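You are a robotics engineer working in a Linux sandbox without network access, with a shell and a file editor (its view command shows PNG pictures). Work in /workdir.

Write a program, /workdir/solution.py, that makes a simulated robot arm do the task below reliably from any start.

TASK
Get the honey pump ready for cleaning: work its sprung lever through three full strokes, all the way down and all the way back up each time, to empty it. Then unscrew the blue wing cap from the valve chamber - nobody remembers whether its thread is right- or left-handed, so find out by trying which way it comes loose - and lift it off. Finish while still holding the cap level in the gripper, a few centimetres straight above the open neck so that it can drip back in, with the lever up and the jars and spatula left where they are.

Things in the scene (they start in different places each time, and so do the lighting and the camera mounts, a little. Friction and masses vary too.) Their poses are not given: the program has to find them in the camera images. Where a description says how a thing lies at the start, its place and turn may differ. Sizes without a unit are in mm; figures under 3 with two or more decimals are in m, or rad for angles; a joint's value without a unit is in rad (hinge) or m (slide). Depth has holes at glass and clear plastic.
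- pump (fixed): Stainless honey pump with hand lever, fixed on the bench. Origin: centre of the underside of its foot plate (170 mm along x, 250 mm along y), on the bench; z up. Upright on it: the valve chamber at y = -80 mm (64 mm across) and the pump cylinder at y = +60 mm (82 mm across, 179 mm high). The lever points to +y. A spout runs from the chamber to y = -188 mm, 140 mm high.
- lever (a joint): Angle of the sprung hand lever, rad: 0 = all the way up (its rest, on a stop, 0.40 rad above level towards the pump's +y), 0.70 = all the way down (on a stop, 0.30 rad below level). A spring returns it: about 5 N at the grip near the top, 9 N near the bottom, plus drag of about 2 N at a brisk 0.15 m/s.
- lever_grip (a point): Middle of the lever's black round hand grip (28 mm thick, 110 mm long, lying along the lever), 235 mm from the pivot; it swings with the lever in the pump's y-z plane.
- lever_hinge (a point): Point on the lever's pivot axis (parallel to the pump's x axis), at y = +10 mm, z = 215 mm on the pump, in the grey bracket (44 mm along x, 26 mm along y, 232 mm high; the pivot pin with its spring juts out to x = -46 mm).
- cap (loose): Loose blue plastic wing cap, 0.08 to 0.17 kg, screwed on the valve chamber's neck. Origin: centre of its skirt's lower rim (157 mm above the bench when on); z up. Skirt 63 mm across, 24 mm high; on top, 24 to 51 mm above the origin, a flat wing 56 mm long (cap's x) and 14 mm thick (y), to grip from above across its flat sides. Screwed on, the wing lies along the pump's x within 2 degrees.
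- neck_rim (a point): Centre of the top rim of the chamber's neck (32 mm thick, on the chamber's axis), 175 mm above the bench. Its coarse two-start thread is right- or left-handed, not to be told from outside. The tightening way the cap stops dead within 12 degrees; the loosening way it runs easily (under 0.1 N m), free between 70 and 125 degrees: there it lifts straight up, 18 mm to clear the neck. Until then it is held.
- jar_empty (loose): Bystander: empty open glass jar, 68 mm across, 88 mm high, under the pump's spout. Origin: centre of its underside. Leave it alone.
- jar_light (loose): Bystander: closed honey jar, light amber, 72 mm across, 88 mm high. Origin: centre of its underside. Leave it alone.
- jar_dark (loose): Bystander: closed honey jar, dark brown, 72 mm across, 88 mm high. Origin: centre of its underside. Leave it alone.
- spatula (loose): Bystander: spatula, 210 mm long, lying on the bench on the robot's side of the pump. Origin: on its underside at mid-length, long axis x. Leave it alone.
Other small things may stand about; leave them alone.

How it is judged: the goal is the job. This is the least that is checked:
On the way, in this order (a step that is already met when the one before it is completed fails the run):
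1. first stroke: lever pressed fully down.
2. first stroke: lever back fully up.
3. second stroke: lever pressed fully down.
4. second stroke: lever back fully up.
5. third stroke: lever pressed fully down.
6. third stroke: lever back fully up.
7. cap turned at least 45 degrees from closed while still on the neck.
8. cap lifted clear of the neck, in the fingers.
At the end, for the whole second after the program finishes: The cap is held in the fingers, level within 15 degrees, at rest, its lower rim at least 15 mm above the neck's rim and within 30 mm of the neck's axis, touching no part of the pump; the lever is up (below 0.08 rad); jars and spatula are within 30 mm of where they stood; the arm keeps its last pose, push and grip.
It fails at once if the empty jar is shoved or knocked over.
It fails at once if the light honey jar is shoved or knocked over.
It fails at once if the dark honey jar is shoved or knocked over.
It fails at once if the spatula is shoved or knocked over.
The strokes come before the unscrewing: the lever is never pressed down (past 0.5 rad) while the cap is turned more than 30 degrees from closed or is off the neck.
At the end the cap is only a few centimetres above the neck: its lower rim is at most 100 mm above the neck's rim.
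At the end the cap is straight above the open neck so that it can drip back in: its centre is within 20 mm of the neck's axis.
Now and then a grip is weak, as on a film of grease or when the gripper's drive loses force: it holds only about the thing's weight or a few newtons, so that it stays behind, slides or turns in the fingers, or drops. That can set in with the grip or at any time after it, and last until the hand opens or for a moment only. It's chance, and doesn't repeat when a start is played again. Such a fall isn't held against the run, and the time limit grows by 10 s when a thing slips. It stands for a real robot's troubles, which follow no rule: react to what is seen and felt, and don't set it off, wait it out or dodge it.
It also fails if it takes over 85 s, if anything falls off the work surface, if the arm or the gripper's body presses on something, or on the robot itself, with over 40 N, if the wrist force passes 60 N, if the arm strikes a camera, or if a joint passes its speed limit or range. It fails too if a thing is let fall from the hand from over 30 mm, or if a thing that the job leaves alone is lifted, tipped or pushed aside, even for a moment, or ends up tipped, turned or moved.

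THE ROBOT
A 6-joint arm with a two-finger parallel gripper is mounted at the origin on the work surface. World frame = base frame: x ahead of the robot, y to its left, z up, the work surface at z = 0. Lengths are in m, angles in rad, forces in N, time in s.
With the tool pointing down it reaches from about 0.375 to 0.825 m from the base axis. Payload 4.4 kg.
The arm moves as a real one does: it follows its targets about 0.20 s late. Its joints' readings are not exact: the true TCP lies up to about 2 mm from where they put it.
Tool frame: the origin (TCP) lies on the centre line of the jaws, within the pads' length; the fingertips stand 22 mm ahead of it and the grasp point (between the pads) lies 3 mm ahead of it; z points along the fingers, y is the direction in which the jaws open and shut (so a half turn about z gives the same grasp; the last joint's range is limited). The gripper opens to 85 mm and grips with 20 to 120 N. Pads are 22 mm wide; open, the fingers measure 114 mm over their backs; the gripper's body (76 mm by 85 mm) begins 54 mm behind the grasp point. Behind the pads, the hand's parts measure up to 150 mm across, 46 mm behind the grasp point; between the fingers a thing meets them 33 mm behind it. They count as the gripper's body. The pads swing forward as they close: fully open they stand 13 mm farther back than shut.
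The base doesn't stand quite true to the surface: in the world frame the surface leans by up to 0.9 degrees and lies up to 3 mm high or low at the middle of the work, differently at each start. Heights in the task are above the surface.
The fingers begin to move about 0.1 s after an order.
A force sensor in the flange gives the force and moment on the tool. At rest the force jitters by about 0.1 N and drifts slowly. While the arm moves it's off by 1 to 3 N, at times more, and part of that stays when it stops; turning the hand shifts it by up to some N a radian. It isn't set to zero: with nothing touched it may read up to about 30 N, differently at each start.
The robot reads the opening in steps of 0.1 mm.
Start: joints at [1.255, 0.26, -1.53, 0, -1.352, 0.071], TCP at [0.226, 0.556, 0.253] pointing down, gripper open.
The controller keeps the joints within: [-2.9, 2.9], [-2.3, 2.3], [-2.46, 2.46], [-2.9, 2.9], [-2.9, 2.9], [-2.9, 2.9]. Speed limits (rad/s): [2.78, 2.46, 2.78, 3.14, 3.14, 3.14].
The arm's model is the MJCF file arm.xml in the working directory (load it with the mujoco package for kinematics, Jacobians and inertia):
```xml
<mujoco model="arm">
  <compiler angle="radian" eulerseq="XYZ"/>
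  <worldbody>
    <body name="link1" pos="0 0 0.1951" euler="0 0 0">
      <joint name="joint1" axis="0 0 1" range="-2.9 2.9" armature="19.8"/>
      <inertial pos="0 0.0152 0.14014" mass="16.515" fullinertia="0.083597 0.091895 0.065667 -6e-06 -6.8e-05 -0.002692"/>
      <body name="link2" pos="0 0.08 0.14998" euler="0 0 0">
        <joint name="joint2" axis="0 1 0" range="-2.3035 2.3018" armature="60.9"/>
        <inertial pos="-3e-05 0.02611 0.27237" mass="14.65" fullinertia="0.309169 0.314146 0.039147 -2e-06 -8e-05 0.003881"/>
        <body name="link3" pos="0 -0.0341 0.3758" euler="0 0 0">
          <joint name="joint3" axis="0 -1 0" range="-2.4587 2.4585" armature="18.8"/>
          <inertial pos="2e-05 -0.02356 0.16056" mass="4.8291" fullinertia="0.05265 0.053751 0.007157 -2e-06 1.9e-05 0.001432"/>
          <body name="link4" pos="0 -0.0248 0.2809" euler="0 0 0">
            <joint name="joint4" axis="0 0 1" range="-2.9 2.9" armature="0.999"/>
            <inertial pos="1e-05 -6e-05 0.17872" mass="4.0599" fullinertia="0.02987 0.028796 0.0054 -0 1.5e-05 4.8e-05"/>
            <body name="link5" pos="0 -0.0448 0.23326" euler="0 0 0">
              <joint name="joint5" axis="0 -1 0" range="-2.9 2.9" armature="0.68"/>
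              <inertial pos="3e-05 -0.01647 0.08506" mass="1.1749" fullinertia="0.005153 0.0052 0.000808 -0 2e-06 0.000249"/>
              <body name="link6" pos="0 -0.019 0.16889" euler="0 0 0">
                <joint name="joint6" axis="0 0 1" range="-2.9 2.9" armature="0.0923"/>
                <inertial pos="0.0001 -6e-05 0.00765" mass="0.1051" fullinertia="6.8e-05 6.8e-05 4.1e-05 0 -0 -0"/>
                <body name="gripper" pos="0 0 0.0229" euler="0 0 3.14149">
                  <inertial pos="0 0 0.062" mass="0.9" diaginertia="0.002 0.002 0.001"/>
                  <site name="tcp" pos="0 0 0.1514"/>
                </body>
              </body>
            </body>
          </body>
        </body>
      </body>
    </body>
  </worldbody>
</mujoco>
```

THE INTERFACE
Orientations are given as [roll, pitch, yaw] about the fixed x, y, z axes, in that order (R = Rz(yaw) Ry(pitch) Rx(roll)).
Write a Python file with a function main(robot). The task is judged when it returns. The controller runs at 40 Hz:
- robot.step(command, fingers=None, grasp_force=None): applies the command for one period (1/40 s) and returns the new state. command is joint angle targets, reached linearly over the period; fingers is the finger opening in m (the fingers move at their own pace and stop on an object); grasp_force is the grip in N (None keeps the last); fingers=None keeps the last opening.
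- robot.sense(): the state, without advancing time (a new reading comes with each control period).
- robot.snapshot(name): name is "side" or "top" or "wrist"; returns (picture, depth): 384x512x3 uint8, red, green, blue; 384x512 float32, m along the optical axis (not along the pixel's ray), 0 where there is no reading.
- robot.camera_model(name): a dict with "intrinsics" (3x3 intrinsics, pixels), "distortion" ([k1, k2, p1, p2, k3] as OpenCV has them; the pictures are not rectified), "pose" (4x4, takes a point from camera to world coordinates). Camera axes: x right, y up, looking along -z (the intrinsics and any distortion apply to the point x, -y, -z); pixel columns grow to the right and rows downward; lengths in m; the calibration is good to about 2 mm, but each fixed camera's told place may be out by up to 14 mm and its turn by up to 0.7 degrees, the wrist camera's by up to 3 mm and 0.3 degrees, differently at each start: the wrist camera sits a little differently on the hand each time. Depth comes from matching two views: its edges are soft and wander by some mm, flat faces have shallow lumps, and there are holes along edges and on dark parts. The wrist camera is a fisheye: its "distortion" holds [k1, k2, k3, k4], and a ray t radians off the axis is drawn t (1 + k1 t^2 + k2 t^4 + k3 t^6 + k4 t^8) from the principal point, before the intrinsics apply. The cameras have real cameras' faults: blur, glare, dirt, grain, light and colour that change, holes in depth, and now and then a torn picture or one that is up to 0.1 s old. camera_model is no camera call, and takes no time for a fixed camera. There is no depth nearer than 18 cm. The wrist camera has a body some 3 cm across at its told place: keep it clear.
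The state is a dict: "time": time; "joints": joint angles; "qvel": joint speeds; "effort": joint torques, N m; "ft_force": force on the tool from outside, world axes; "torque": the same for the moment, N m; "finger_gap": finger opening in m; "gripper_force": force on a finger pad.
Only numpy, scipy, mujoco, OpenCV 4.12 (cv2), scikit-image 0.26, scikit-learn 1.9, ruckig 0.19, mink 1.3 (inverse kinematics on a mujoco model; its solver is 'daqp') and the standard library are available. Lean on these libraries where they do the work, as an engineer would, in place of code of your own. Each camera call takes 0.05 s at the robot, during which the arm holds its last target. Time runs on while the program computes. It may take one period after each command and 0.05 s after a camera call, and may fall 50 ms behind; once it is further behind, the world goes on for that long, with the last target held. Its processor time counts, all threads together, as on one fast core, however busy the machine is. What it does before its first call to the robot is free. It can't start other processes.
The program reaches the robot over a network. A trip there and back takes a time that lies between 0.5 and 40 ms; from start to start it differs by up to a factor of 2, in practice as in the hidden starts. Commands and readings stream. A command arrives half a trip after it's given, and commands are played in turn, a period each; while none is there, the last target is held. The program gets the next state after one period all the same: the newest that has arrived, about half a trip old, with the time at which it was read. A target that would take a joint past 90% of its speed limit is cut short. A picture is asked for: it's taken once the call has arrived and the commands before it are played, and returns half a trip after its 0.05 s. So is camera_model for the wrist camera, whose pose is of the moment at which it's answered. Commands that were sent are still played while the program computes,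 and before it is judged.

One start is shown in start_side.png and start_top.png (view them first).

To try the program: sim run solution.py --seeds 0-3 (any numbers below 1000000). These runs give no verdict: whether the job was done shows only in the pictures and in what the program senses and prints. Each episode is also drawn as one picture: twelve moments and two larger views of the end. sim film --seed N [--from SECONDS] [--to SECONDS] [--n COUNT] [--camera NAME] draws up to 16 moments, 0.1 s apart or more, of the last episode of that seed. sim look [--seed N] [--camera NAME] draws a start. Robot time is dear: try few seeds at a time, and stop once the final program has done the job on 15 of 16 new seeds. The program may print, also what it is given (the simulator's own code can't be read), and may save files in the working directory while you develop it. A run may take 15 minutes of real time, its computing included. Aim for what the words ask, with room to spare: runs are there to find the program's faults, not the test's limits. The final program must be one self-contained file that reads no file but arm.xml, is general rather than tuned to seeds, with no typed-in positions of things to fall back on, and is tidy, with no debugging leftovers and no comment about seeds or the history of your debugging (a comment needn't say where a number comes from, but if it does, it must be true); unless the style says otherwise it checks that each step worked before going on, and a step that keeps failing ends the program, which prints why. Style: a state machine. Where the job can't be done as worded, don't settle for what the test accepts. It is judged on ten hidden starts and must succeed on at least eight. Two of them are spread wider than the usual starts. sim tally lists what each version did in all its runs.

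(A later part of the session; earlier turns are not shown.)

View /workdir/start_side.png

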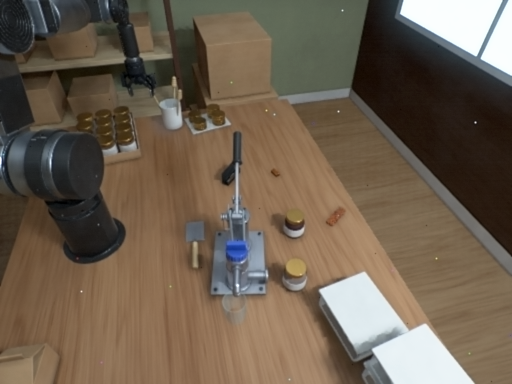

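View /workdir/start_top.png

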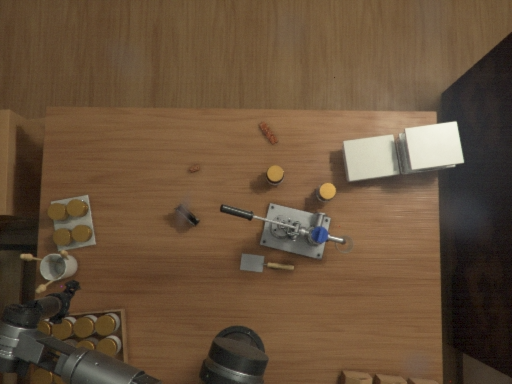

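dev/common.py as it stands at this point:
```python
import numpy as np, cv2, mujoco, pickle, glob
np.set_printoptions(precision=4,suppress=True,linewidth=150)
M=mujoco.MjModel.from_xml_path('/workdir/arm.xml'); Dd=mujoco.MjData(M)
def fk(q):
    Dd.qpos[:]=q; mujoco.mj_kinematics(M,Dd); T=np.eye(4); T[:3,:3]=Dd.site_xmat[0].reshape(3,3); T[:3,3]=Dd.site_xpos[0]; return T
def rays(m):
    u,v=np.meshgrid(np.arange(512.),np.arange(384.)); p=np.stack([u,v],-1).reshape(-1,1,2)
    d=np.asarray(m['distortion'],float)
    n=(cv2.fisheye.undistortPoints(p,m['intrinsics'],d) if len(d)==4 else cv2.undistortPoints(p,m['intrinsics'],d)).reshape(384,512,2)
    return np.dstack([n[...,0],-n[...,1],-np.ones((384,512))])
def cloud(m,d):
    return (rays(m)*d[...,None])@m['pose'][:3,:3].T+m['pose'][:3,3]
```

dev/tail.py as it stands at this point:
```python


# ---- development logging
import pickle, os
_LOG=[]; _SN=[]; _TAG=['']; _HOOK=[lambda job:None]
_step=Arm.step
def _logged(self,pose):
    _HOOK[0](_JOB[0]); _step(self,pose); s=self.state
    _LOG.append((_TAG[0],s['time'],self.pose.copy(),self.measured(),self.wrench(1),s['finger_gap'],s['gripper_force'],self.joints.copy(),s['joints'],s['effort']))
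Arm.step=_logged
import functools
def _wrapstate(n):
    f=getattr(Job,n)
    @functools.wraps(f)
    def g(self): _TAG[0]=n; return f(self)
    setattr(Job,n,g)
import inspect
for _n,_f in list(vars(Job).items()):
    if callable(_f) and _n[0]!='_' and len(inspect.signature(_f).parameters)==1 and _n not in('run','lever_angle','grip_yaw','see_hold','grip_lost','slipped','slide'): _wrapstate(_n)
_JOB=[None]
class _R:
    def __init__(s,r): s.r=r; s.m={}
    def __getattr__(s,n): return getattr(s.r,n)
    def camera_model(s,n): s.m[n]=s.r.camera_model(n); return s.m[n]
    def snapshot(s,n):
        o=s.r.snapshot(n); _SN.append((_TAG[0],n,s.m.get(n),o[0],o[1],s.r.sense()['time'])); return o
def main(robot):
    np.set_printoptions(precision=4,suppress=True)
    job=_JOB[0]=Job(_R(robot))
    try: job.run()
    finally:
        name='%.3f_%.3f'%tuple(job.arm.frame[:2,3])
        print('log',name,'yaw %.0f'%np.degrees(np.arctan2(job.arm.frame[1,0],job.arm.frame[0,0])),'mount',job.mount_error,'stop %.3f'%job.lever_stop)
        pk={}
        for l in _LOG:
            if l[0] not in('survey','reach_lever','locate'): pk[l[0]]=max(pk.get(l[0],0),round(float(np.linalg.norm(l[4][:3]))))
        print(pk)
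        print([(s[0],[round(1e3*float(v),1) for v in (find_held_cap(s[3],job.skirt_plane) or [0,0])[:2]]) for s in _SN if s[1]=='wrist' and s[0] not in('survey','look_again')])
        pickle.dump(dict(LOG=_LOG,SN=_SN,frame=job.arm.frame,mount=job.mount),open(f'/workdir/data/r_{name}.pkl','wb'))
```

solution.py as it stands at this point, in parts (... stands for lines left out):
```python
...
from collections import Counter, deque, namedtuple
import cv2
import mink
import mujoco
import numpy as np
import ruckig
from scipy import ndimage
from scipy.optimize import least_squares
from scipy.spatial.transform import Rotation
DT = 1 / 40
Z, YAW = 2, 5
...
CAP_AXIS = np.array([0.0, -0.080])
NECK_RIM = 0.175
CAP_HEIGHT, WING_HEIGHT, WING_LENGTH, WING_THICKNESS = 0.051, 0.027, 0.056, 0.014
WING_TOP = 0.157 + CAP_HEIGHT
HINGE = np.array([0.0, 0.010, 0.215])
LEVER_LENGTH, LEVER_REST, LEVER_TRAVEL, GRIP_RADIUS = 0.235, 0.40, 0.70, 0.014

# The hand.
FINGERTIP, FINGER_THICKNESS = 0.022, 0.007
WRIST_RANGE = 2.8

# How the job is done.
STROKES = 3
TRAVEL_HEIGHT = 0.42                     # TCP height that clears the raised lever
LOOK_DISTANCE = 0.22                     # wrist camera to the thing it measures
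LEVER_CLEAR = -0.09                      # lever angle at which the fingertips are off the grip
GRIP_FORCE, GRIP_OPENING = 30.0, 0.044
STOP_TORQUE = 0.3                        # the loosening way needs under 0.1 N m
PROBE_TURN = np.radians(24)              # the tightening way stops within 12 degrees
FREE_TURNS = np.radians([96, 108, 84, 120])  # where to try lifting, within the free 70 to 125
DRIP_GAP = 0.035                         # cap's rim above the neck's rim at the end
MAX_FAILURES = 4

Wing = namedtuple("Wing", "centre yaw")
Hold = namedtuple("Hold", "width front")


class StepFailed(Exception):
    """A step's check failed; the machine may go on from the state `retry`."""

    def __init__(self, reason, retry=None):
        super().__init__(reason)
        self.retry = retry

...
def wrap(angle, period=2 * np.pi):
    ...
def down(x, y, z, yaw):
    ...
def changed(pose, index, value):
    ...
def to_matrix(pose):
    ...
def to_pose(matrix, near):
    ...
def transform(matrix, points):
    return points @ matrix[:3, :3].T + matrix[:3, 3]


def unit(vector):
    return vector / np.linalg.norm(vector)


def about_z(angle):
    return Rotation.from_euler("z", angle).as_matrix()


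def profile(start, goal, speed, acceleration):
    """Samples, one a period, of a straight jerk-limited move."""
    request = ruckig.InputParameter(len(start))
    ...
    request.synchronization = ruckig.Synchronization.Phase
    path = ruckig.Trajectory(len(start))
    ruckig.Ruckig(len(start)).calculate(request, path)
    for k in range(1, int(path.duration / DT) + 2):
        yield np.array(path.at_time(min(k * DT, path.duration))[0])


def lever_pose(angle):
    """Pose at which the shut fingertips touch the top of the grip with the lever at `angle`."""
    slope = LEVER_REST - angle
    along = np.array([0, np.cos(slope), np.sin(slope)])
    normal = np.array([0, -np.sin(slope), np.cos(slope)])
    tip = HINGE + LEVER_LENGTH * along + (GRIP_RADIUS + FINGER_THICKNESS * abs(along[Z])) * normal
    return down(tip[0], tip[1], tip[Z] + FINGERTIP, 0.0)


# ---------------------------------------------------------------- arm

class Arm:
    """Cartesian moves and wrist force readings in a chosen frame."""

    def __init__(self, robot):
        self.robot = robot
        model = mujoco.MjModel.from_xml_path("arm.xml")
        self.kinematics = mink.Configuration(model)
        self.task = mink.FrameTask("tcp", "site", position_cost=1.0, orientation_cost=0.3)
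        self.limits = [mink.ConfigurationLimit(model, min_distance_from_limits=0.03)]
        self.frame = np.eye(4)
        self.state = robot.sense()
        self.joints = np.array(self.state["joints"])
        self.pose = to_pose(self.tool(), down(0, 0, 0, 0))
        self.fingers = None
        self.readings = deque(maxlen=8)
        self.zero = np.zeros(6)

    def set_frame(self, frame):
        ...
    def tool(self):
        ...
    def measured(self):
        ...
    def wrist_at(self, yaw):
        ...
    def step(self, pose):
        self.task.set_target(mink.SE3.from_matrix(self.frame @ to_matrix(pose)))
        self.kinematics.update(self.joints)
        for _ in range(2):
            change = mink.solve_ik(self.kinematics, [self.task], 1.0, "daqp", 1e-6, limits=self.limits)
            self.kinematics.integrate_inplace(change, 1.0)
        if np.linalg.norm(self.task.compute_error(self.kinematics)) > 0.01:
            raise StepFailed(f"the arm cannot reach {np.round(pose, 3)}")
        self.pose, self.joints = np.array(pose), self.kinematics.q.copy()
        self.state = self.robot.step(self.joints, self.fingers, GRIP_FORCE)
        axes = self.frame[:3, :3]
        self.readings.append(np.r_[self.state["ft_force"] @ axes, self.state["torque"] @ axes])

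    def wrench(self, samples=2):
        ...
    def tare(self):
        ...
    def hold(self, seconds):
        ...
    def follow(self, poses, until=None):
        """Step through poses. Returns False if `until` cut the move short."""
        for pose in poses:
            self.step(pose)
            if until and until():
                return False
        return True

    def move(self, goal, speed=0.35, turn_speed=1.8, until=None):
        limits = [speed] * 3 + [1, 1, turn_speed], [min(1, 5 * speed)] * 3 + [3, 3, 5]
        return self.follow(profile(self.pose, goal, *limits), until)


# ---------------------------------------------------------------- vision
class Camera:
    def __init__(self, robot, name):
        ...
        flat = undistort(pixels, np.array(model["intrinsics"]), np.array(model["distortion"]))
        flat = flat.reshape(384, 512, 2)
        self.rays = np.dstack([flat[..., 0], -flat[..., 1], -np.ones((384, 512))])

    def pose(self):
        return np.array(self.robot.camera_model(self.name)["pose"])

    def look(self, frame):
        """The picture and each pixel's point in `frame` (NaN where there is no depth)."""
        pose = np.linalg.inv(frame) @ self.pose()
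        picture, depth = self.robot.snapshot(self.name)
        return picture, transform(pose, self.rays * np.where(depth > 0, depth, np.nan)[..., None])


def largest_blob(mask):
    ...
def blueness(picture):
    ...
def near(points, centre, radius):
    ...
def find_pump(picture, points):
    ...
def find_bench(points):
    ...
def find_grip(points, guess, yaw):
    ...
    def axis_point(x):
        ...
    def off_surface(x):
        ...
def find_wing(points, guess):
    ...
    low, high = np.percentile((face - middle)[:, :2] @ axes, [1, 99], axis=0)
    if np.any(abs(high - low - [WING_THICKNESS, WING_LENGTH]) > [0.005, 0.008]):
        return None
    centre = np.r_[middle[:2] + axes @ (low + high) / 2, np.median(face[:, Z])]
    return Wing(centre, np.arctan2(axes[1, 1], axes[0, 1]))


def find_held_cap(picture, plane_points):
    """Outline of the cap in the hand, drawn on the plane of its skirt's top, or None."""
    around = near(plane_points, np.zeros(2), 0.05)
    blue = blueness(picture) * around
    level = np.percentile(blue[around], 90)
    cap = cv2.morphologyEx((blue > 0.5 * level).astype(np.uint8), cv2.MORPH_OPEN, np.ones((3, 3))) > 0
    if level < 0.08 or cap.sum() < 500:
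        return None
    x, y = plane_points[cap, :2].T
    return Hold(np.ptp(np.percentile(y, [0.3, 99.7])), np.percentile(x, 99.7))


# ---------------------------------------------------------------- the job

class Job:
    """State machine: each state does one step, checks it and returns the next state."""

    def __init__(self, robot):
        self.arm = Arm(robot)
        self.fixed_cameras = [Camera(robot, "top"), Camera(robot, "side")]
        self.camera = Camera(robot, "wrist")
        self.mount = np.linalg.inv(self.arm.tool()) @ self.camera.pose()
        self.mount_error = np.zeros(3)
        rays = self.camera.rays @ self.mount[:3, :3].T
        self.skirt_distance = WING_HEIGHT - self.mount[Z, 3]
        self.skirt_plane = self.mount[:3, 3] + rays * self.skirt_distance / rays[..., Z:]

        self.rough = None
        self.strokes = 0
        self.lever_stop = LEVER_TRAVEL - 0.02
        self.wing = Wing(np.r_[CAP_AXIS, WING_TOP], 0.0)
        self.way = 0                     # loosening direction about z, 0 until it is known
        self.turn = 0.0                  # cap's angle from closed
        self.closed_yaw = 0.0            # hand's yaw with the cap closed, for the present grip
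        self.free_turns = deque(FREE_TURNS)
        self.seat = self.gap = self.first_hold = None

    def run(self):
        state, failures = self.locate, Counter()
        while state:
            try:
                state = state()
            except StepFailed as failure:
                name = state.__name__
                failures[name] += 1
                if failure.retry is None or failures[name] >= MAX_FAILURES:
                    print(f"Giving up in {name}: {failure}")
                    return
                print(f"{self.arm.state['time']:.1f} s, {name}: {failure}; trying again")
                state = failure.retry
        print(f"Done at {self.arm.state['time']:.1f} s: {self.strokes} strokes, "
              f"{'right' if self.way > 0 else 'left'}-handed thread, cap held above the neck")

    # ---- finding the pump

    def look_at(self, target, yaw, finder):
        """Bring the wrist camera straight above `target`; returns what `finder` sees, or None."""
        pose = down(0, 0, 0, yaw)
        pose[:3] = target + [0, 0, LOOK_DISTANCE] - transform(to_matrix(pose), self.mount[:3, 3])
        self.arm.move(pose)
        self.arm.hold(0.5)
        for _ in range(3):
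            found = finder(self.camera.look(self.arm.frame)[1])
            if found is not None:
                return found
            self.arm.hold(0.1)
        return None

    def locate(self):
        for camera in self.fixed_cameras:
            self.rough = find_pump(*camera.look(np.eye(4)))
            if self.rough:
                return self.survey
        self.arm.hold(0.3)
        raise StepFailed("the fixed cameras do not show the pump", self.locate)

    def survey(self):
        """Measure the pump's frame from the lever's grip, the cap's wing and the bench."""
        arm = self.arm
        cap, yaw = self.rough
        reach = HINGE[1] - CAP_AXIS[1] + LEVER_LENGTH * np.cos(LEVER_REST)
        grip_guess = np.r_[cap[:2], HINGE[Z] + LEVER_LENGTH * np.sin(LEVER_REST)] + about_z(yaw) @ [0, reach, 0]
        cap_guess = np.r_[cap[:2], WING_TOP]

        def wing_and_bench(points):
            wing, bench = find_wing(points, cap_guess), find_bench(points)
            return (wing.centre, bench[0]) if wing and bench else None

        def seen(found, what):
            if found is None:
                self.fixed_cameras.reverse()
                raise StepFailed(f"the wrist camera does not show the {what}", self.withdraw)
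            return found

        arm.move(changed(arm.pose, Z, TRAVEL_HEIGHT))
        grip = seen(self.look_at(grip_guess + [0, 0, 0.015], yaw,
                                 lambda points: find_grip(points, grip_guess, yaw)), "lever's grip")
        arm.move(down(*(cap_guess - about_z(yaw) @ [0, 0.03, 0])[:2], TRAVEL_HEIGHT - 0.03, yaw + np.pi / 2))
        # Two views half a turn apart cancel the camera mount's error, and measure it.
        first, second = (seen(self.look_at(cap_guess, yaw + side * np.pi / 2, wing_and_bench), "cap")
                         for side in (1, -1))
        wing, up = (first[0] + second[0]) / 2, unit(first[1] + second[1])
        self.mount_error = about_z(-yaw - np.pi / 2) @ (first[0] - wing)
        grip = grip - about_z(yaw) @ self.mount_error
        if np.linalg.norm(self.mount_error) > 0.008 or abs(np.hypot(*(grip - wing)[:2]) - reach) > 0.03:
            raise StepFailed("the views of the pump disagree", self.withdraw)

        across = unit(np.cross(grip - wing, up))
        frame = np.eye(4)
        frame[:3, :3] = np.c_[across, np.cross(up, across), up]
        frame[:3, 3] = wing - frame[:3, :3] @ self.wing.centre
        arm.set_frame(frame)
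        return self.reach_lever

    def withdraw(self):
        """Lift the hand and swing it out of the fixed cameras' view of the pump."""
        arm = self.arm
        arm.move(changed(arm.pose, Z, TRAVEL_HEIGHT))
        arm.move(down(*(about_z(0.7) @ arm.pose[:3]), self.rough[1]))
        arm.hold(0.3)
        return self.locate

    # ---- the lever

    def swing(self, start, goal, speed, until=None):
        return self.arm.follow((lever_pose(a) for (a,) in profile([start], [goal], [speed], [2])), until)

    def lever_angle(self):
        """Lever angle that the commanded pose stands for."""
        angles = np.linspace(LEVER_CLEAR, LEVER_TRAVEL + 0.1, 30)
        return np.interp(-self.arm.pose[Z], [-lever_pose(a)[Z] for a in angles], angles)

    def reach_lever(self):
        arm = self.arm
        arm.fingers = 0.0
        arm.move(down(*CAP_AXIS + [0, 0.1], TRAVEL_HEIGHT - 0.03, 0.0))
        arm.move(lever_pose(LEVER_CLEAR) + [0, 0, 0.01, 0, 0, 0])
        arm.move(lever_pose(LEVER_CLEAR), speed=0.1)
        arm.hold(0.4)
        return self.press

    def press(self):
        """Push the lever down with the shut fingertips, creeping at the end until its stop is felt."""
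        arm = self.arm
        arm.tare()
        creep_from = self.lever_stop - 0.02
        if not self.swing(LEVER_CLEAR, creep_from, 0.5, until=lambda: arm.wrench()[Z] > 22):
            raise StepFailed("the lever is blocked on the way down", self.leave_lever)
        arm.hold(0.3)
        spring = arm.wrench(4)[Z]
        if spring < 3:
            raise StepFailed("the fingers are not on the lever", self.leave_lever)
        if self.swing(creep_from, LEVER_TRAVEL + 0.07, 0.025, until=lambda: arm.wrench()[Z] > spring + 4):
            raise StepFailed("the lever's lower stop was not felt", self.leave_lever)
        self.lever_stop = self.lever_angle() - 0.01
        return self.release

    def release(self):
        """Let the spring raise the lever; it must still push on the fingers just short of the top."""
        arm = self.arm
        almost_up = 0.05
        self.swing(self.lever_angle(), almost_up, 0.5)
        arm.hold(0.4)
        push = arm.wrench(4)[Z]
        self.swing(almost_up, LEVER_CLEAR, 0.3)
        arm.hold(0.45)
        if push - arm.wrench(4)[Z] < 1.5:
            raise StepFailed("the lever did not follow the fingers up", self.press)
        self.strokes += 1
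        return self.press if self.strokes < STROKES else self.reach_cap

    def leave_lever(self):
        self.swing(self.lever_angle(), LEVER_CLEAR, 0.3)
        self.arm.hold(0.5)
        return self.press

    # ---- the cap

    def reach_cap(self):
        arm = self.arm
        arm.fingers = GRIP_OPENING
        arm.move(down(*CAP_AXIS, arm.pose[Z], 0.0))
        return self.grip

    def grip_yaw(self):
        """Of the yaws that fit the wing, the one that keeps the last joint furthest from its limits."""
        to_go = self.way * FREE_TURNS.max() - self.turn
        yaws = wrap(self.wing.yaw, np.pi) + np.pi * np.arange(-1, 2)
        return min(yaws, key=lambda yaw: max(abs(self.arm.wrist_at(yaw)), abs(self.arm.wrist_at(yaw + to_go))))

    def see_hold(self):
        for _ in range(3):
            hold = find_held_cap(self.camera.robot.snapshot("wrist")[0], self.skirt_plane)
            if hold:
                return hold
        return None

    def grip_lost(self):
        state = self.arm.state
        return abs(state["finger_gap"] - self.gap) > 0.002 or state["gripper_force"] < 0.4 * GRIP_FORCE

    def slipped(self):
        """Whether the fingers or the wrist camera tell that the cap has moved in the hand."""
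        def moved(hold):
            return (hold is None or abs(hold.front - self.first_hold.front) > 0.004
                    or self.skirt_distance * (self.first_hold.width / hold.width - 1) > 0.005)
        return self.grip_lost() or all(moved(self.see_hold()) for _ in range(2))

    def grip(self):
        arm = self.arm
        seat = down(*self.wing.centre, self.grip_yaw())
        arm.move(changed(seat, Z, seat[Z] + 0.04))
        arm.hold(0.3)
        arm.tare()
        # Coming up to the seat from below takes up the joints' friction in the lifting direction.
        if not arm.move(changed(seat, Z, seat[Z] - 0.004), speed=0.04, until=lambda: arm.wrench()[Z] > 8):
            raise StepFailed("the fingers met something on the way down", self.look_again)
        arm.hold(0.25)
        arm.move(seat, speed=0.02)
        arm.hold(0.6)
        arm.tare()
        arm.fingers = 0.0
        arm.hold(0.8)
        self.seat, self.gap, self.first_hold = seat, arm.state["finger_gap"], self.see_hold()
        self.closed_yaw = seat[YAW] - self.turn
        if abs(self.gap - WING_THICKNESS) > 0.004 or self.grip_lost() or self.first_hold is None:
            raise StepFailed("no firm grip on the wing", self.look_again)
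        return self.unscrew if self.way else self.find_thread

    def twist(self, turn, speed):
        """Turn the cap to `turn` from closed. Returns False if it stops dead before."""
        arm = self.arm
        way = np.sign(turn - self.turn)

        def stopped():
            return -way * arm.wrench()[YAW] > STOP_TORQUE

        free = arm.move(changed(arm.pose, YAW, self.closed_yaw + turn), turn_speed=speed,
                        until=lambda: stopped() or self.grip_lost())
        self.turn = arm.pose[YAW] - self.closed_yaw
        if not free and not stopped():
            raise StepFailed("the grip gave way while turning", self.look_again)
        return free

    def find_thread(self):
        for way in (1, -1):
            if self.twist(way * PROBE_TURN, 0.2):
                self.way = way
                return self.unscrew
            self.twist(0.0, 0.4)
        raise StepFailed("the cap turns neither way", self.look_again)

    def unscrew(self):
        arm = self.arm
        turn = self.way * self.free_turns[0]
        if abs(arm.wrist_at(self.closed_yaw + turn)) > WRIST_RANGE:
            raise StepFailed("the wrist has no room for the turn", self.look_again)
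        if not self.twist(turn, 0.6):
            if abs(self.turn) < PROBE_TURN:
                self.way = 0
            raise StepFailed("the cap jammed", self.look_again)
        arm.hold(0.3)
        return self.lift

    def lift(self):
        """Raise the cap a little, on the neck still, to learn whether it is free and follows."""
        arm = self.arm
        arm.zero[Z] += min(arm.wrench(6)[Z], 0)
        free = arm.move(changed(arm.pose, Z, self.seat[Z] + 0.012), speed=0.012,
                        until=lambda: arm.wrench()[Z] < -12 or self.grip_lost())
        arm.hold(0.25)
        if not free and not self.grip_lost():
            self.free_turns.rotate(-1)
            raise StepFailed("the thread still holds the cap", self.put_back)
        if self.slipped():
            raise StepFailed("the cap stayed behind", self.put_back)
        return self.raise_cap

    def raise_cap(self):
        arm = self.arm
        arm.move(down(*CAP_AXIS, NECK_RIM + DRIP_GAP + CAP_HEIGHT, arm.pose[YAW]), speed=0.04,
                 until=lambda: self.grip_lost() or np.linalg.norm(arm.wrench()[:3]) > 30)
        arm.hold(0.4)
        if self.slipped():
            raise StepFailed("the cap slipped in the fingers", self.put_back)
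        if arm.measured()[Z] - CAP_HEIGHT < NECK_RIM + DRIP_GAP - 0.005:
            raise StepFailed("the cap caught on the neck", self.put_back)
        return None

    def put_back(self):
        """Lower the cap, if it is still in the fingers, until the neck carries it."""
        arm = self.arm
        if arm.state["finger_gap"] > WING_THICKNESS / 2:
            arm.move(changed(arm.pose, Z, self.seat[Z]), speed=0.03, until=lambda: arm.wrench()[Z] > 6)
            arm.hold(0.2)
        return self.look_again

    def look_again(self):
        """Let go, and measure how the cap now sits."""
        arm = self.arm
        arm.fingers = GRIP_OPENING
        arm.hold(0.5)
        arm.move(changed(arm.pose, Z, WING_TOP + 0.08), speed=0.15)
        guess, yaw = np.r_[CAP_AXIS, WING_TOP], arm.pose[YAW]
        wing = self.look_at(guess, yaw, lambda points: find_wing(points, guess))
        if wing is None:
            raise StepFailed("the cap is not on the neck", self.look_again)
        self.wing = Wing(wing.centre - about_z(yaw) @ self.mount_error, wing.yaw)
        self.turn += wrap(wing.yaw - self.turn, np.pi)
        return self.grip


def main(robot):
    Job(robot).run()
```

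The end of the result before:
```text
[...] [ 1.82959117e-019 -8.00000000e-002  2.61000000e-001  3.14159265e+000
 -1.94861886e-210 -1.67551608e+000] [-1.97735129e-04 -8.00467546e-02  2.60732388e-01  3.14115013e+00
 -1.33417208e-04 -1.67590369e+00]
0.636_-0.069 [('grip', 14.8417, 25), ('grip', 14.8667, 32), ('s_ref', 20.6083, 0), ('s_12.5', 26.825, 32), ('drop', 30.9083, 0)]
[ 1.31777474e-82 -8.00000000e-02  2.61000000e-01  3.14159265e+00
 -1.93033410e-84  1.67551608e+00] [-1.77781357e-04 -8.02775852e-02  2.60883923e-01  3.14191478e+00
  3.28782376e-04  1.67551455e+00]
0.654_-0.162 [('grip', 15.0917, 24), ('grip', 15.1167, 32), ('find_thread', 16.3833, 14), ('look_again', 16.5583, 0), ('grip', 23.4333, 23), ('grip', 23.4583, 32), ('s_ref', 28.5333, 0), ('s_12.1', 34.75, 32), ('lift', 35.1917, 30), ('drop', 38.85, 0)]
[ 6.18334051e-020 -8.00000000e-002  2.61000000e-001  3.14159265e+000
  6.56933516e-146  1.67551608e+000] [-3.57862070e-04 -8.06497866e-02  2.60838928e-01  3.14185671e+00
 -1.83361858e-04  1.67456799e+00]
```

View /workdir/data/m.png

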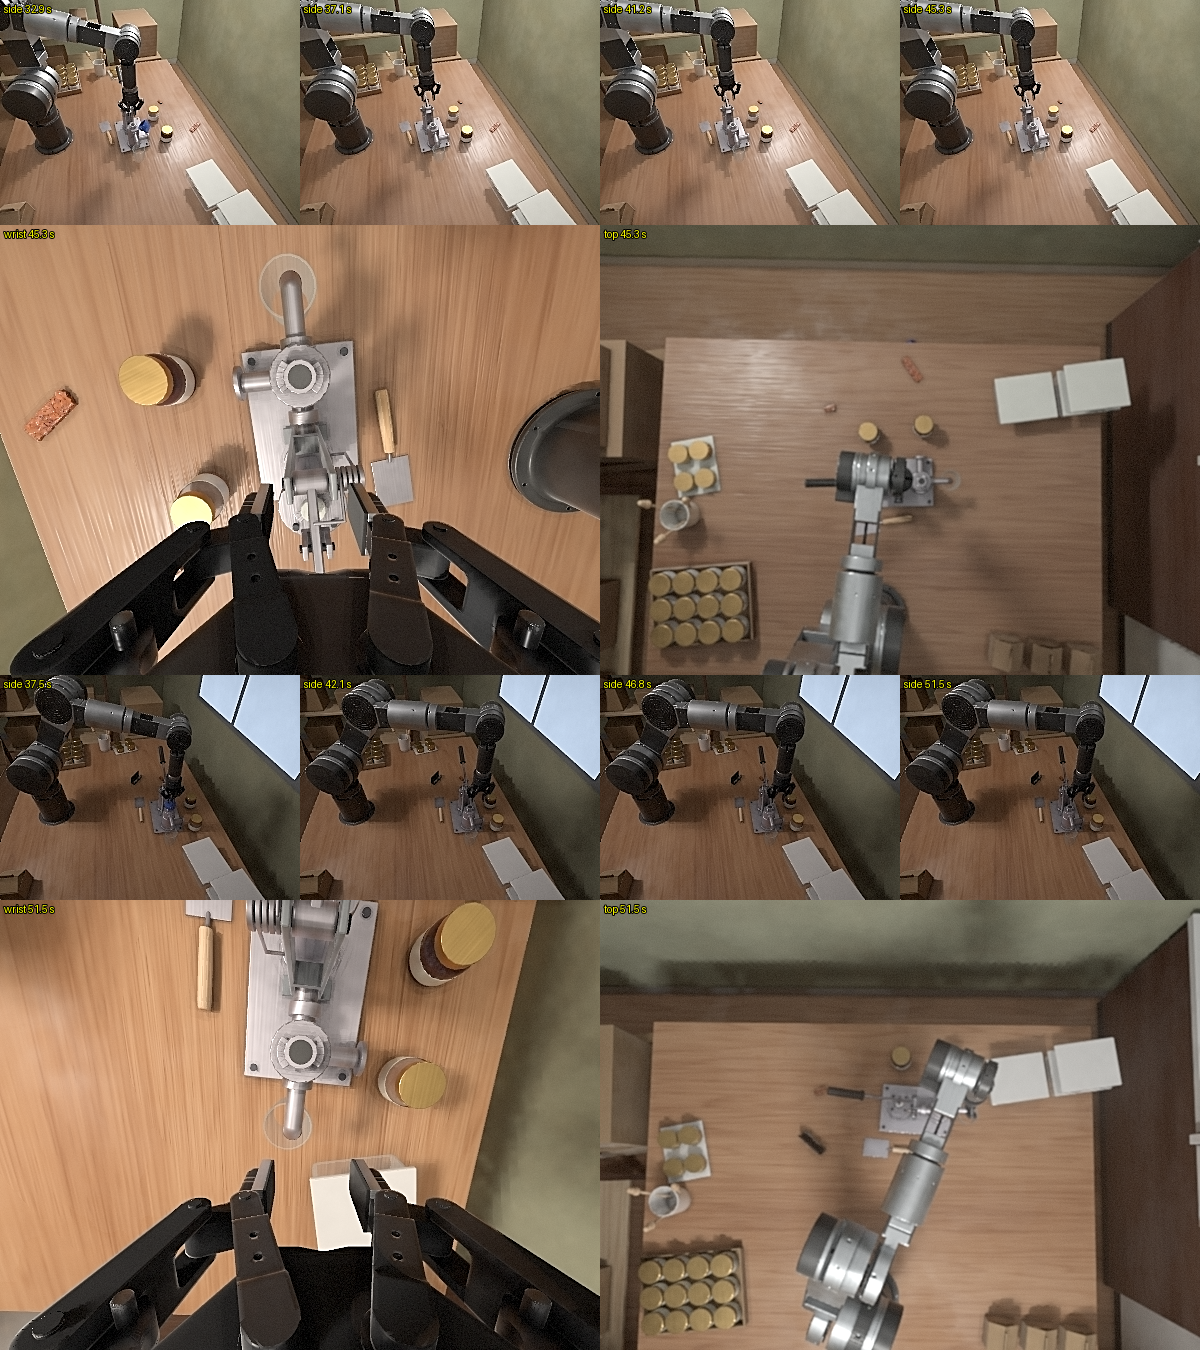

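```bash
cd /workdir; cat > dev/v9.py <<'E'
import sys; sys.path.insert(0,'/workdir')
from common import *
import solution as S
for f in sorted(glob.glob('/workdir/data/r_*')):
    D=pickle.load(open(f,'rb')); mt=D['mount']; SN=[s for s in D['SN'] if s[1]=='wrist']; R=rays(SN[0][2])@mt[:3,:3].T
    d=.027-mt[2,3]; PP=mt[:3,3]+R*d/R[...,2:]
    print(f)
    for s in SN:
        if s[0] in('survey','look_again','drop'): continue
        o=[]
        for fr in (.5,.3):
            around=S.near(PP,np.array([-.008,0]),.055); b=S.blueness(s[3])*around; lev=np.percentile(b[around],90)
            cap=cv2.morphologyEx((b>fr*lev).astype(np.uint8),cv2.MORPH_OPEN,np.ones((3,3)))>0; cap=S.largest_blob(cap)
            x,y=PP[cap,:2].T; o+=[np.ptp(np.percentile(y,[.3,99.7])),np.percentile(x,99.7),np.percentile(x,.3),0]
        print('  %-10s'%s[0],'%.2f'%lev,(np.array(o)*1e3).round(1))
    L=D['LOG']; 
    for tag in('grip','raise_cap','lift','put_back'):
        e=np.array([(l[3]-l[2])[:2] for l in L if l[0]==tag and l[3][2]<(.24 if tag=='grip' else 1)])
        if len(e): print('  lateral',tag,(np.linalg.norm(e,axis=1).max()*1e3).round(1),end='')
    print()
D=pickle.load(open('/workdir/data/r_0.572_-0.037.pkl','rb')); s=D['SN'][-1]; P=S.transform(np.linalg.inv(D['frame']),cloud(s[2],np.where(s[4]>0,s[4],np.nan)))
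k=S.near(P,S.CAP_AXIS,.06)&(P[...,2]>.163); Q=P[k]; print(np.percentile(Q[:,2],[5,50,80,90,98]))
W=Q[Q[:,2]>np.percentile(Q[:,2],98)-.007]; print(len(W),np.percentile(W,[1,50,99],axis=0))
E
python dev/v9.py
```

```text
/workdir/data/r_0.429_0.007.pkl
  grip       0.38 [ 57.1  30.4 -47.4   0.   57.8  33.2 -47.4   0. ]
  lift       0.34 [ 53.3  31.3 -48.1   0.   57.3  34.1 -48.8   0. ]
  lift       0.34 [ 53.2  31.3 -48.1   0.   57.3  34.1 -48.8   0. ]
  grip       0.41 [ 57.6  33.7 -46.7   0.   58.1  34.1 -47.3   0. ]
  lift       0.41 [ 57.6  33.2 -46.7   0.   58.1  34.1 -47.3   0. ]
  raise_cap  0.41 [ 57.7  33.7 -46.6   0.   58.   34.1 -46.6   0. ]
  lateral grip 2.1  lateral raise_cap 2.0  lateral lift 0.5  lateral put_back 2.0
/workdir/data/r_0.457_-0.070.pkl
  grip       0.37 [ 58.   34.2 -45.2   0.   58.7  35.1 -45.2   0. ]
  s_ref      0.37 [ 57.6  31.3 -46.6   0.   58.4  34.1 -46.7   0. ]
  s_4.3      0.37 [ 56.1  32.7 -42.5   0.   56.8  35.1 -43.1   0. ]
  s_8.4      0.37 [ 54.6  33.2 -39.    0.   55.2  35.5 -39.7   0. ]
  s_12.3     0.37 [ 53.2  34.1 -36.2   0.   54.   36.  -36.3   0. ]
  s_12.3     0.37 [ 58.1  30.9 -47.4   0.   58.7  33.7 -48.1   0. ]
  lift       0.39 [ 58.   30.9 -47.4   0.   58.7  33.7 -48.1   0. ]
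  raise_cap  0.39 [ 58.   30.9 -47.5   0.   58.6  32.7 -48.2   0. ]
  lateral grip 1.9  lateral raise_cap 0.6  lateral lift 1.3
/workdir/data/r_0.523_-0.094.pkl
  grip       0.31 [ 57.3  28.5 -48.8   0.   57.6  30.4 -48.8   0. ]
  lift       0.27 [ 57.6  29.  -47.3   0.   58.   31.3 -48.2   0. ]
  raise_cap  0.27 [ 57.5  29.  -47.3   0.   58.   31.3 -48.2   0. ]
  lateral grip 2.0  lateral raise_cap 0.5  lateral lift 0.6
/workdir/data/r_0.546_-0.029.pkl
  grip       0.27 [ 45.4  29.4 -46.1   0.   51.9  30.4 -46.7   0. ]
  lift       0.25 [ 46.   29.  -45.9   0.   50.3  29.9 -46.6   0. ]
  raise_cap  0.23 [ 44.6  29.9 -45.9   0.   49.5  31.3 -46.6   0. ]
  lateral grip 2.1  lateral raise_cap 0.7  lateral lift 1.2
/workdir/data/r_0.572_-0.037.pkl
  grip       0.36 [ 57.1  31.3 -43.8   0.   57.7  32.3 -43.9   0. ]
  grip       0.36 [ 57.2  30.9 -43.4   0.   57.8  31.8 -44.5   0. ]
  grip       0.35 [ 57.1  31.3 -42.6   0.   57.7  32.7 -43.8   0. ]
  s_ref      0.40 [ 57.6  34.1 -44.7   0.   58.4  35.1 -45.9   0. ]
  s_4.3      0.40 [ 56.   34.6 -41.7   0.   56.8  35.6 -42.4   0. ]
  s_8.3      0.40 [ 54.6  35.1 -38.4   0.   55.5  36.  -39.1   0. ]
  s_12.4     0.40 [ 53.2  35.6 -35.6   0.   54.1  36.5 -36.2   0. ]
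  s_12.4     0.40 [ 58.8  32.3 -49.5   0.   59.6  33.2 -49.7   0. ]
  lift       0.40 [ 58.7  32.3 -49.5   0.   59.5  33.2 -49.7   0. ]
  raise_cap  0.40 [ 58.8  32.3 -49.5   0.   59.7  33.6 -49.7   0. ]
  lateral grip 3.0  lateral raise_cap 3.7  lateral lift 0.6
/workdir/data/r_0.636_-0.069.pkl
  grip       0.41 [ 56.9  33.2 -42.4   0.   57.6  34.5 -42.4   0. ]
  s_ref      0.42 [ 57.   36.5 -42.4   0.   57.5  37.  -42.5   0. ]
  s_4.4      0.42 [ 55.4  36.9 -39.    0.   56.1  37.5 -39.6   0. ]
  s_8.4      0.42 [ 54.2  37.4 -35.6   0.   54.6  38.3 -36.2   0. ]
  s_12.5     0.42 [ 52.8  37.9 -32.9   0.   53.3  38.8 -33.    0. ]
  s_12.5     0.42 [ 57.5  36.  -43.3   0.   58.1  36.9 -43.8   0. ]
  lift       0.42 [ 57.5  36.  -43.2   0.   58.   36.9 -43.8   0. ]
  raise_cap  0.42 [ 57.4  36.  -43.1   0.   57.8  36.5 -43.2   0. ]
  lateral grip 2.0  lateral raise_cap 1.0  lateral lift 0.7
/workdir/data/r_0.654_-0.162.pkl
  grip       0.33 [ 57.5  30.4 -44.5   0.   57.7  32.7 -45.2   0. ]
  grip       0.33 [ 57.4  30.4 -45.3   0.   57.8  32.7 -45.3   0. ]
  s_ref      0.34 [ 56.8  32.3 -45.9   0.   57.2  34.6 -46.    0. ]
  s_3.1      0.32 [ 55.7  33.2 -43.2   0.   62.6  35.1 -44.5   0. ]
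  s_8.6      0.33 [ 53.9  34.6 -38.4   0.   54.3  36.5 -38.9   0. ]
  s_12.1     0.32 [ 52.7  34.6 -35.6   0.   52.9  36.9 -35.7   0. ]
  s_12.1     0.34 [ 57.5  31.8 -48.1   0.   58.   34.1 -48.1   0. ]
  lift       0.34 [ 57.6  31.8 -47.5   0.   57.9  33.7 -48.1   0. ]
  raise_cap  0.32 [ 57.7  31.8 -47.5   0.   58.   33.7 -48.1   0. ]
  lateral grip 2.1  lateral raise_cap 0.8  lateral lift 0.6
[0.1783 0.1928 0.2095 0.2116 0.2139]
1539 [[-0.0256 -0.0997  0.207 ]
 [-0.018  -0.0765  0.2108]
 [-0.012  -0.0484  0.2151]]
```

```bash
cd /workdir; python - <<'E'
s=open('solution.py').read()
def rep(a,b):
    global s
    assert s.count(a)==1,(s.count(a),a); s=s.replace(a,b)
def between(a,b,new):
    global s
    i=s.index(a); j=s.index(b,i); s=s[:i]+new+s[j:]
between('# The hand.','class StepFailed','''# The robot.
FINGERTIP, FINGER_THICKNESS = 0.022, 0.007
WRIST_RANGE = 2.8
JOINT_STEP = 0.8 * DT * np.array([2.78, 2.46, 2.78, 3.14, 3.14, 3.14])
MOMENT_DRIFT = 0.6                       # most that the moment's zero shifts, N m a radian turned

# How the job is done.
STROKES = 3
TRAVEL_HEIGHT = 0.42                     # TCP height that clears the raised lever
LOOK_DISTANCE = 0.22                     # wrist camera to the thing it measures
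LEVER_CLEAR = -0.09                      # lever angle at which the fingertips are off the grip
GRIP_OPENING = 0.044
TURN_FORCE, CARRY_FORCE = 30.0, 70.0     # light while the thread may hold the cap, firm once it is free
WEAK_FORCE = 20.0                        # pad force under which a grip is not trusted
STOP_TORQUE = 0.25                       # the loosening way needs under 0.1 N m
PROBE_TURN = np.radians(24)              # the tightening way stops within 12 degrees
FREE_TURNS = np.radians([96, 108, 84, 120])  # where to try lifting, within the free 70 to 125
TRIAL_LIFT = 0.012                       # leaves the cap on the neck
DRIP_GAP = 0.030                         # cap's rim above the neck's rim at the end
MAX_FAILURES = 5

Wing = namedtuple("Wing", "centre yaw lean", defaults=[np.eye(3)])


''')
between('def lever_pose','# ---------------------------------------------------------------- arm','''def lever_pose(angle):
    """Pose at which the shut fingertips touch the top of the grip with the lever at `angle`.

    The hand leans with the raised lever, which eases the reach, and is upright at the bottom.
    """
    slope, lean = LEVER_REST - angle, 0.4 * (LEVER_TRAVEL - angle)
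    tip_edge = FINGER_THICKNESS * abs(np.sin(slope - lean))
    tip = HINGE + about("x", slope) @ [0, LEVER_LENGTH, GRIP_RADIUS + tip_edge]
    return np.r_[tip + about("x", lean) @ [0, 0, FINGERTIP], np.pi + lean, 0.0, 0.0]


''')
rep('''def about_z(angle):
    return Rotation.from_euler("z", angle).as_matrix()''','''def about(axis, angle):
    return Rotation.from_euler(axis, angle).as_matrix()''')
s=s.replace('about_z(','about("z", ')
rep('''        self.fingers = None
''','''        self.fingers, self.grip_force = None, TURN_FORCE
''')
rep('''        self.pose, self.joints = np.array(pose), self.kinematics.q.copy()
        self.state = self.robot.step(self.joints, self.fingers, GRIP_FORCE)
''','''        goal = self.kinematics.q.copy()
        periods = 1 + int(np.max(abs(goal - self.joints) / JOINT_STEP))
        for joints in np.linspace(self.joints, goal, periods + 1)[1:]:
            self.state = self.robot.step(joints, self.fingers, self.grip_force)
        self.pose, self.joints = np.array(pose), goal
''')
rep('turn_speed=1.8, until','turn_speed=1.5, until')
rep('''    def look(self, frame):''','''    def picture(self):
        return self.robot.snapshot(self.name)[0]

    def look(self, frame):''')
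between('def find_held_cap','# ---------------------------------------------------------------- the job','''def find_loose_wing(points, guess):
    """As find_wing, for a cap that may be perched askew on the neck."""
    normals = np.cross(points[4:, 2:-2] - points[:-4, 2:-2], points[2:-2, 4:] - points[2:-2, :-4])
    normals /= np.linalg.norm(normals, axis=-1, keepdims=True)
    inner = points[2:-2, 2:-2]
    normals = normals[near(inner, guess, 0.045) & (inner[..., Z] > NECK_RIM) & (normals[..., Z] > 0.7)]
    if len(normals) < 300:
        return None
    tilt = Rotation.align_vectors([np.median(normals, axis=0)], [[0, 0, 1]])[0]
    lean = tilt.as_matrix() if tilt.magnitude() > np.radians(6) else np.eye(3)
    pivot = np.r_[guess[:2], NECK_RIM]
    levelled = (points - pivot) @ lean + pivot
    wing = find_wing(np.where(inner_cap(levelled), levelled, np.nan), guess)
    return wing and Wing(pivot + lean @ (wing.centre - pivot), wing.yaw, lean)


def find_held_cap(picture, plane_points):
    """Ends of the cap in the hand along the tool's x, as drawn on `plane_points`, or None.

    The low end is the wing's top corner, which the camera sees at a slant, so that it shifts
    by about as much as the cap slides down the pads. The high end shifts if the cap tips.
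    """
    around = near(plane_points, np.array([-0.008, 0]), 0.055)
    blue = blueness(picture) * around
    level = np.percentile(blue[around], 90)
    cap = largest_blob(cv2.morphologyEx(np.uint8(blue > 0.35 * level), cv2.MORPH_OPEN, np.ones((3, 3))) > 0)
    if level < 0.08 or cap.sum() < 500:
        return None
    return np.percentile(plane_points[cap, 0], [0.3, 99.7])


''')
rep('''    levelled = (points - pivot) @ lean + pivot
    wing = find_wing(np.where(inner_cap(levelled), levelled, np.nan), guess)
''','''    wing = find_wing((points - pivot) @ lean + pivot, guess)
''')
between('        rays = self.camera.rays @','    def run(self)','''        rays = self.camera.rays @ self.mount[:3, :3].T
        self.skirt_plane = self.mount[:3, 3] + rays * (WING_HEIGHT - self.mount[Z, 3]) / rays[..., Z:]
        self.home = changed(self.arm.pose, Z, TRAVEL_HEIGHT)

        self.rough = None                # (cap position, pump yaw) from a fixed camera
        self.strokes = 0
        self.lever_stop = LEVER_TRAVEL - 0.02
        self.wing = Wing(np.r_[CAP_AXIS, WING_TOP], 0.0)
        self.perched = False             # the cap lies on top of the thread, not down in it
        self.ways = deque([1, -1])       # directions about z; the first is the one to turn
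        self.way_known = False
        self.turn = 0.0                  # cap's angle from closed
        self.free_turns = deque(FREE_TURNS)
        self.seat = None                 # pose at which the fingers close on the wing
        self.gap = None                  # their opening then
        self.held_outline = None         # the cap in the wrist camera before it is lifted

''')
rep("self.way > 0 else","self.ways[0] > 0 else")
rep('''        """Lift the hand and swing it out of the fixed cameras' view of the pump."""''','''        """Take the hand back out of the fixed cameras' view of the pump."""''')
rep('''        arm.move(down(*(about("z", 0.7) @ arm.pose[:3]), self.rough[1]))
''','''        arm.move(self.home)
''')
rep('''        arm.move(down(*CAP_AXIS + [0, 0.1], TRAVEL_HEIGHT - 0.03, 0.0))
        arm.move(lever_pose(LEVER_CLEAR) + [0, 0, 0.01, 0, 0, 0])
        arm.move(lever_pose(LEVER_CLEAR), speed=0.1)
        arm.hold(0.4)
''','''        arm.move(down(*HINGE[:2], TRAVEL_HEIGHT - 0.03, 0.0))
        arm.move(lever_pose(LEVER_CLEAR), speed=0.25)
        arm.hold(0.6)
''')
between('    # ---- the cap','def main(robot)','''    # ---- the cap

    def grip_lost(self):
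        state = self.arm.state
        return abs(state["finger_gap"] - self.gap) > 0.002 or state["gripper_force"] < WEAK_FORCE

    def outline(self):
        return find_held_cap(self.camera.picture(), self.skirt_plane)

    def slipped(self):
        """Whether the fingers, or two wrist pictures running, tell that the cap has moved in the hand."""
        def moved(outline):
            return outline is not None and np.any(abs(outline - self.held_outline) > [0.003, 0.0045])

        seen = self.held_outline is not None and all(moved(self.outline()) for _ in range(2))
        return seen or self.grip_lost()

    def above_seat(self, height):
        return self.seat + np.r_[self.wing.lean[:, Z] * height, 0, 0, 0]

    def twist(self, turn, speed):
        """Turn the cap to `turn` from closed. Returns False if it stops dead before."""
        arm = self.arm
        way, start, drift = np.sign(turn - self.turn), arm.pose[YAW], MOMENT_DRIFT * speed * DT

        def stopped():
            return -way * arm.wrench()[YAW] > STOP_TORQUE

        def must_halt():
            arm.zero[YAW] += np.clip(arm.wrench()[YAW], -drift, drift)
            return stopped() or self.grip_lost()

        free = arm.move(changed(arm.pose, YAW, start + turn - self.turn), turn_speed=speed, until=must_halt)
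        self.turn += arm.pose[YAW] - start
        if self.grip_lost():
            raise StepFailed("the grip weakened while turning", self.regrip)
        return free

    def reach_cap(self):
        arm = self.arm
        arm.fingers = GRIP_OPENING
        arm.move(down(*CAP_AXIS, arm.pose[Z] + 0.01, 0.0))
        return self.approach

    def approach(self):
        """Line the open fingers up above the wing, half a turn round if the wrist needs the room."""
        arm = self.arm
        to_go = self.ways[0] * FREE_TURNS[0] - self.turn if self.way_known else 0.0
        yaws = [yaw for yaw in wrap(self.wing.yaw, np.pi) + np.pi * np.arange(-1, 2)
                if max(abs(arm.wrist_at(yaw)), abs(arm.wrist_at(yaw + to_go))) < WRIST_RANGE - 0.1]
        if not yaws:
            raise StepFailed("the wrist has no room for the turn")
        yaw = min(yaws, key=lambda yaw: abs(yaw - arm.pose[YAW]))
        upright = down(*self.wing.centre, yaw)
        seat = to_matrix(upright)
        seat[:3, :3] = self.wing.lean @ seat[:3, :3]
        self.seat = to_pose(seat, upright)
        arm.move(self.above_seat(0.04), speed=0.2)
        arm.hold(0.3)
        return self.grip

    def grip(self):
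        arm = self.arm
        arm.tare()
        # Coming up to the seat from below takes up the joints' friction in the lifting direction.
        if not arm.move(self.above_seat(-0.004), speed=0.04, until=lambda: arm.wrench()[Z] > 8):
            raise StepFailed("the fingers met something on the way down", self.look_again)
        arm.hold(0.25)
        arm.move(self.seat, speed=0.02)
        arm.hold(0.6)
        arm.tare()
        arm.fingers, arm.grip_force = 0.0, TURN_FORCE
        arm.hold(0.6)
        self.gap = arm.state["finger_gap"]
        if abs(self.gap - WING_THICKNESS) > 0.004:
            raise StepFailed("the wing is not flat between the fingers", self.look_again)
        if self.grip_lost():
            raise StepFailed("the grip is weak", self.regrip)
        if self.perched:
            return self.lift
        return self.unscrew if self.way_known else self.find_thread

    def find_thread(self):
        """Turn further than a tightening cap could; if it stops dead, go back and try the other way."""
        arm = self.arm
        for _ in range(2):
            if self.twist(self.ways[0] * PROBE_TURN, 0.2):
                self.way_known = True
                return self.unscrew
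            self.ways.rotate()
            arm.move(changed(arm.pose, YAW, arm.pose[YAW] - self.turn), turn_speed=0.5)
            self.turn = 0.0
            arm.hold(0.35)
            arm.tare()
        raise StepFailed("the cap turns neither way", self.look_again)

    def unscrew(self):
        arm = self.arm
        turn = self.ways[0] * self.free_turns[0]
        if abs(arm.wrist_at(arm.pose[YAW] + turn - self.turn)) > WRIST_RANGE:
            raise StepFailed("the wrist has no room for the turn", self.look_again)
        if not self.twist(turn, 0.6):
            self.way_known = abs(self.turn) > 2 * PROBE_TURN
            raise StepFailed("the cap jammed", self.look_again)
        arm.hold(0.3)
        return self.lift

    def lift(self):
        """Raise the cap a little, to learn while it is still on the neck whether it is free and follows."""
        arm = self.arm
        self.held_outline = self.outline()
        arm.zero[Z] += min(arm.wrench(6)[Z], 0)
        free = arm.move(changed(arm.pose, Z, self.seat[Z] + TRIAL_LIFT), speed=0.012,
                        until=lambda: arm.wrench()[Z] < -12 or self.grip_lost())
        if self.grip_lost():
            raise StepFailed("the grip weakened while lifting", self.put_back)
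        if not free:
            self.free_turns.rotate(-1)
            raise StepFailed("the thread still holds the cap", self.put_back)
        arm.grip_force = CARRY_FORCE
        arm.hold(0.3)
        if self.slipped():
            raise StepFailed("the cap did not follow the hand", self.put_back)
        return self.raise_cap

    def raise_cap(self):
        arm = self.arm
        goal = down(*CAP_AXIS, NECK_RIM + DRIP_GAP + CAP_HEIGHT, arm.pose[YAW])
        waypoints = [changed(arm.pose, Z, goal[Z]), goal] if self.perched else [goal]
        clear = all(arm.move(pose, speed=0.06, turn_speed=0.6,
                             until=lambda: self.grip_lost() or np.linalg.norm(arm.wrench()[:3]) > 30)
                    for pose in waypoints)
        if clear:
            arm.hold(0.35)
        if self.grip_lost() or self.slipped():
            raise StepFailed("the cap is slipping in the fingers", self.put_back)
        if not clear or abs(arm.measured()[Z] - goal[Z]) > 0.005:
            raise StepFailed("the cap caught on the neck", self.put_back)
        return None

    # ---- recovery

    def regrip(self):
        """Open the fingers round the wing where it stands, to close them afresh."""
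        arm = self.arm
        arm.fingers = GRIP_OPENING
        arm.hold(0.5)
        self.seat[YAW] = arm.pose[YAW]
        return self.grip

    def put_back(self):
        """Lower the cap, if it is still in the fingers, until the neck carries it."""
        arm = self.arm
        left_neck = self.perched or arm.pose[Z] > self.seat[Z] + TRIAL_LIFT + 0.002
        if arm.state["finger_gap"] > WING_THICKNESS / 2:
            arm.grip_force = TURN_FORCE
            arm.move(changed(arm.pose, Z, self.seat[Z]), speed=0.025, until=lambda: arm.wrench()[Z] > 6)
            arm.hold(0.2)
        return self.look_again if left_neck else self.regrip

    def look_again(self):
        """Let go, and measure how the cap now sits."""
        arm = self.arm
        arm.fingers = GRIP_OPENING
        arm.hold(0.5)
        arm.move(changed(arm.pose, Z, WING_TOP + 0.08), speed=0.15)
        guess, yaw = np.r_[CAP_AXIS, WING_TOP], arm.pose[YAW]
        wing = self.look_at(guess, yaw, lambda points: find_loose_wing(points, guess))
        if wing is None:
            raise StepFailed("the cap is not to be seen on the neck", self.look_again)
        self.wing = wing._replace(centre=wing.centre - about("z", yaw) @ self.mount_error)
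        self.perched = wing.lean[Z, Z] < 1 or wing.centre[Z] > WING_TOP + 0.005
        self.turn += wrap(wing.yaw - self.turn, np.pi)
        return self.approach


''')
open('solution.py','w').write(s)
t=open('dev/tail.py').read()
t=t.replace("'grip_yaw','see_hold'","'outline'").replace("(find_held_cap(s[3],job.skirt_plane) or [0,0])[:2]","_fh(s[3],job.skirt_plane)").replace("_JOB=[None]","_JOB=[None]\ndef _fh(*a):\n    r=find_held_cap(*a); return [0,0] if r is None else r")
t=t.replace("        print(pk)\n","        print(pk,'lever lateral %.1f'%max([0]+[1e3*abs(l[3][0]) for l in _LOG if l[0] in('press','release')]))\n")
open('dev/tail.py','w').write(t)
E
cat > dev/v10.py <<'E'
import sys; sys.path.insert(0,'/workdir')
from common import *
import solution as S, time
for f in sorted(glob.glob('/workdir/data/r_*')):
    D=pickle.load(open(f,'rb'))
    for s in [s for s in D['SN'] if s[0]=='look_again'][:5]+[s for s in D['SN'] if s[0]=='survey'][-1:]:
        P=S.transform(np.linalg.inv(D['frame']),cloud(s[2],np.where(s[4]>0,s[4],np.nan))); t=time.time()
        w=S.find_loose_wing(P,np.r_[S.CAP_AXIS,.208]); print(f[-16:],s[0],w and (w.centre,round(np.degrees(w.yaw)),w.lean[:,2]),round(time.time()-t,3))
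E
python dev/v10.py
```

```text
_0.429_0.007.pkl look_again (array([ 0.0018, -0.0795,  0.2082]), 82, array([0., 0., 1.])) 0.03
_0.429_0.007.pkl survey (array([ 0.0029, -0.0791,  0.2081]), 179, array([0., 0., 1.])) 0.026
0.457_-0.070.pkl look_again None 0.028
0.457_-0.070.pkl look_again None 0.026
0.457_-0.070.pkl look_again None 0.025
0.457_-0.070.pkl look_again None 0.025
0.457_-0.070.pkl look_again None 0.025
0.457_-0.070.pkl survey (array([ 0.0004, -0.0805,  0.2081]), 179, array([0., 0., 1.])) 0.026
0.523_-0.094.pkl survey (array([-0.0002, -0.0782,  0.2082]), -179, array([0., 0., 1.])) 0.024
0.546_-0.029.pkl survey (array([ 0.0001, -0.0788,  0.2081]), -179, array([0., 0., 1.])) 0.025
0.572_-0.037.pkl look_again (array([ 0.0006, -0.0797,  0.2078]), -174, array([0., 0., 1.])) 0.029
0.572_-0.037.pkl look_again (array([-0.0001, -0.0801,  0.2078]), -174, array([0., 0., 1.])) 0.026
0.572_-0.037.pkl look_again (array([-0.019 , -0.0734,  0.211 ]), 89, array([-0.2087,  0.1131,  0.9714])) 0.023
0.572_-0.037.pkl look_again (array([-0.0193, -0.0734,  0.2109]), 88, array([-0.2132,  0.1021,  0.9717])) 0.031
0.572_-0.037.pkl look_again (array([-0.0192, -0.0734,  0.2109]), 89, array([-0.2306,  0.1012,  0.9678])) 0.024
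0.572_-0.037.pkl survey (array([ 0.001 , -0.0808,  0.2082]), -179, array([0., 0., 1.])) 0.025
0.636_-0.069.pkl look_again None 0.025
0.636_-0.069.pkl look_again None 0.023
0.636_-0.069.pkl look_again None 0.027
0.636_-0.069.pkl look_again None 0.024
0.636_-0.069.pkl look_again None 0.025
0.636_-0.069.pkl survey (array([-0.0006, -0.0825,  0.2081]), 179, array([0., 0., 1.])) 0.025
0.654_-0.162.pkl look_again (array([ 0.0005, -0.0809,  0.2078]), -173, array([0., 0., 1.])) 0.029
0.654_-0.162.pkl look_again None 0.023
0.654_-0.162.pkl look_again None 0.022
0.654_-0.162.pkl look_again None 0.024
0.654_-0.162.pkl look_again None 0.023
0.654_-0.162.pkl survey (array([-0.0001, -0.0801,  0.2081]), 178, array([0., 0., 1.])) 0.025
```

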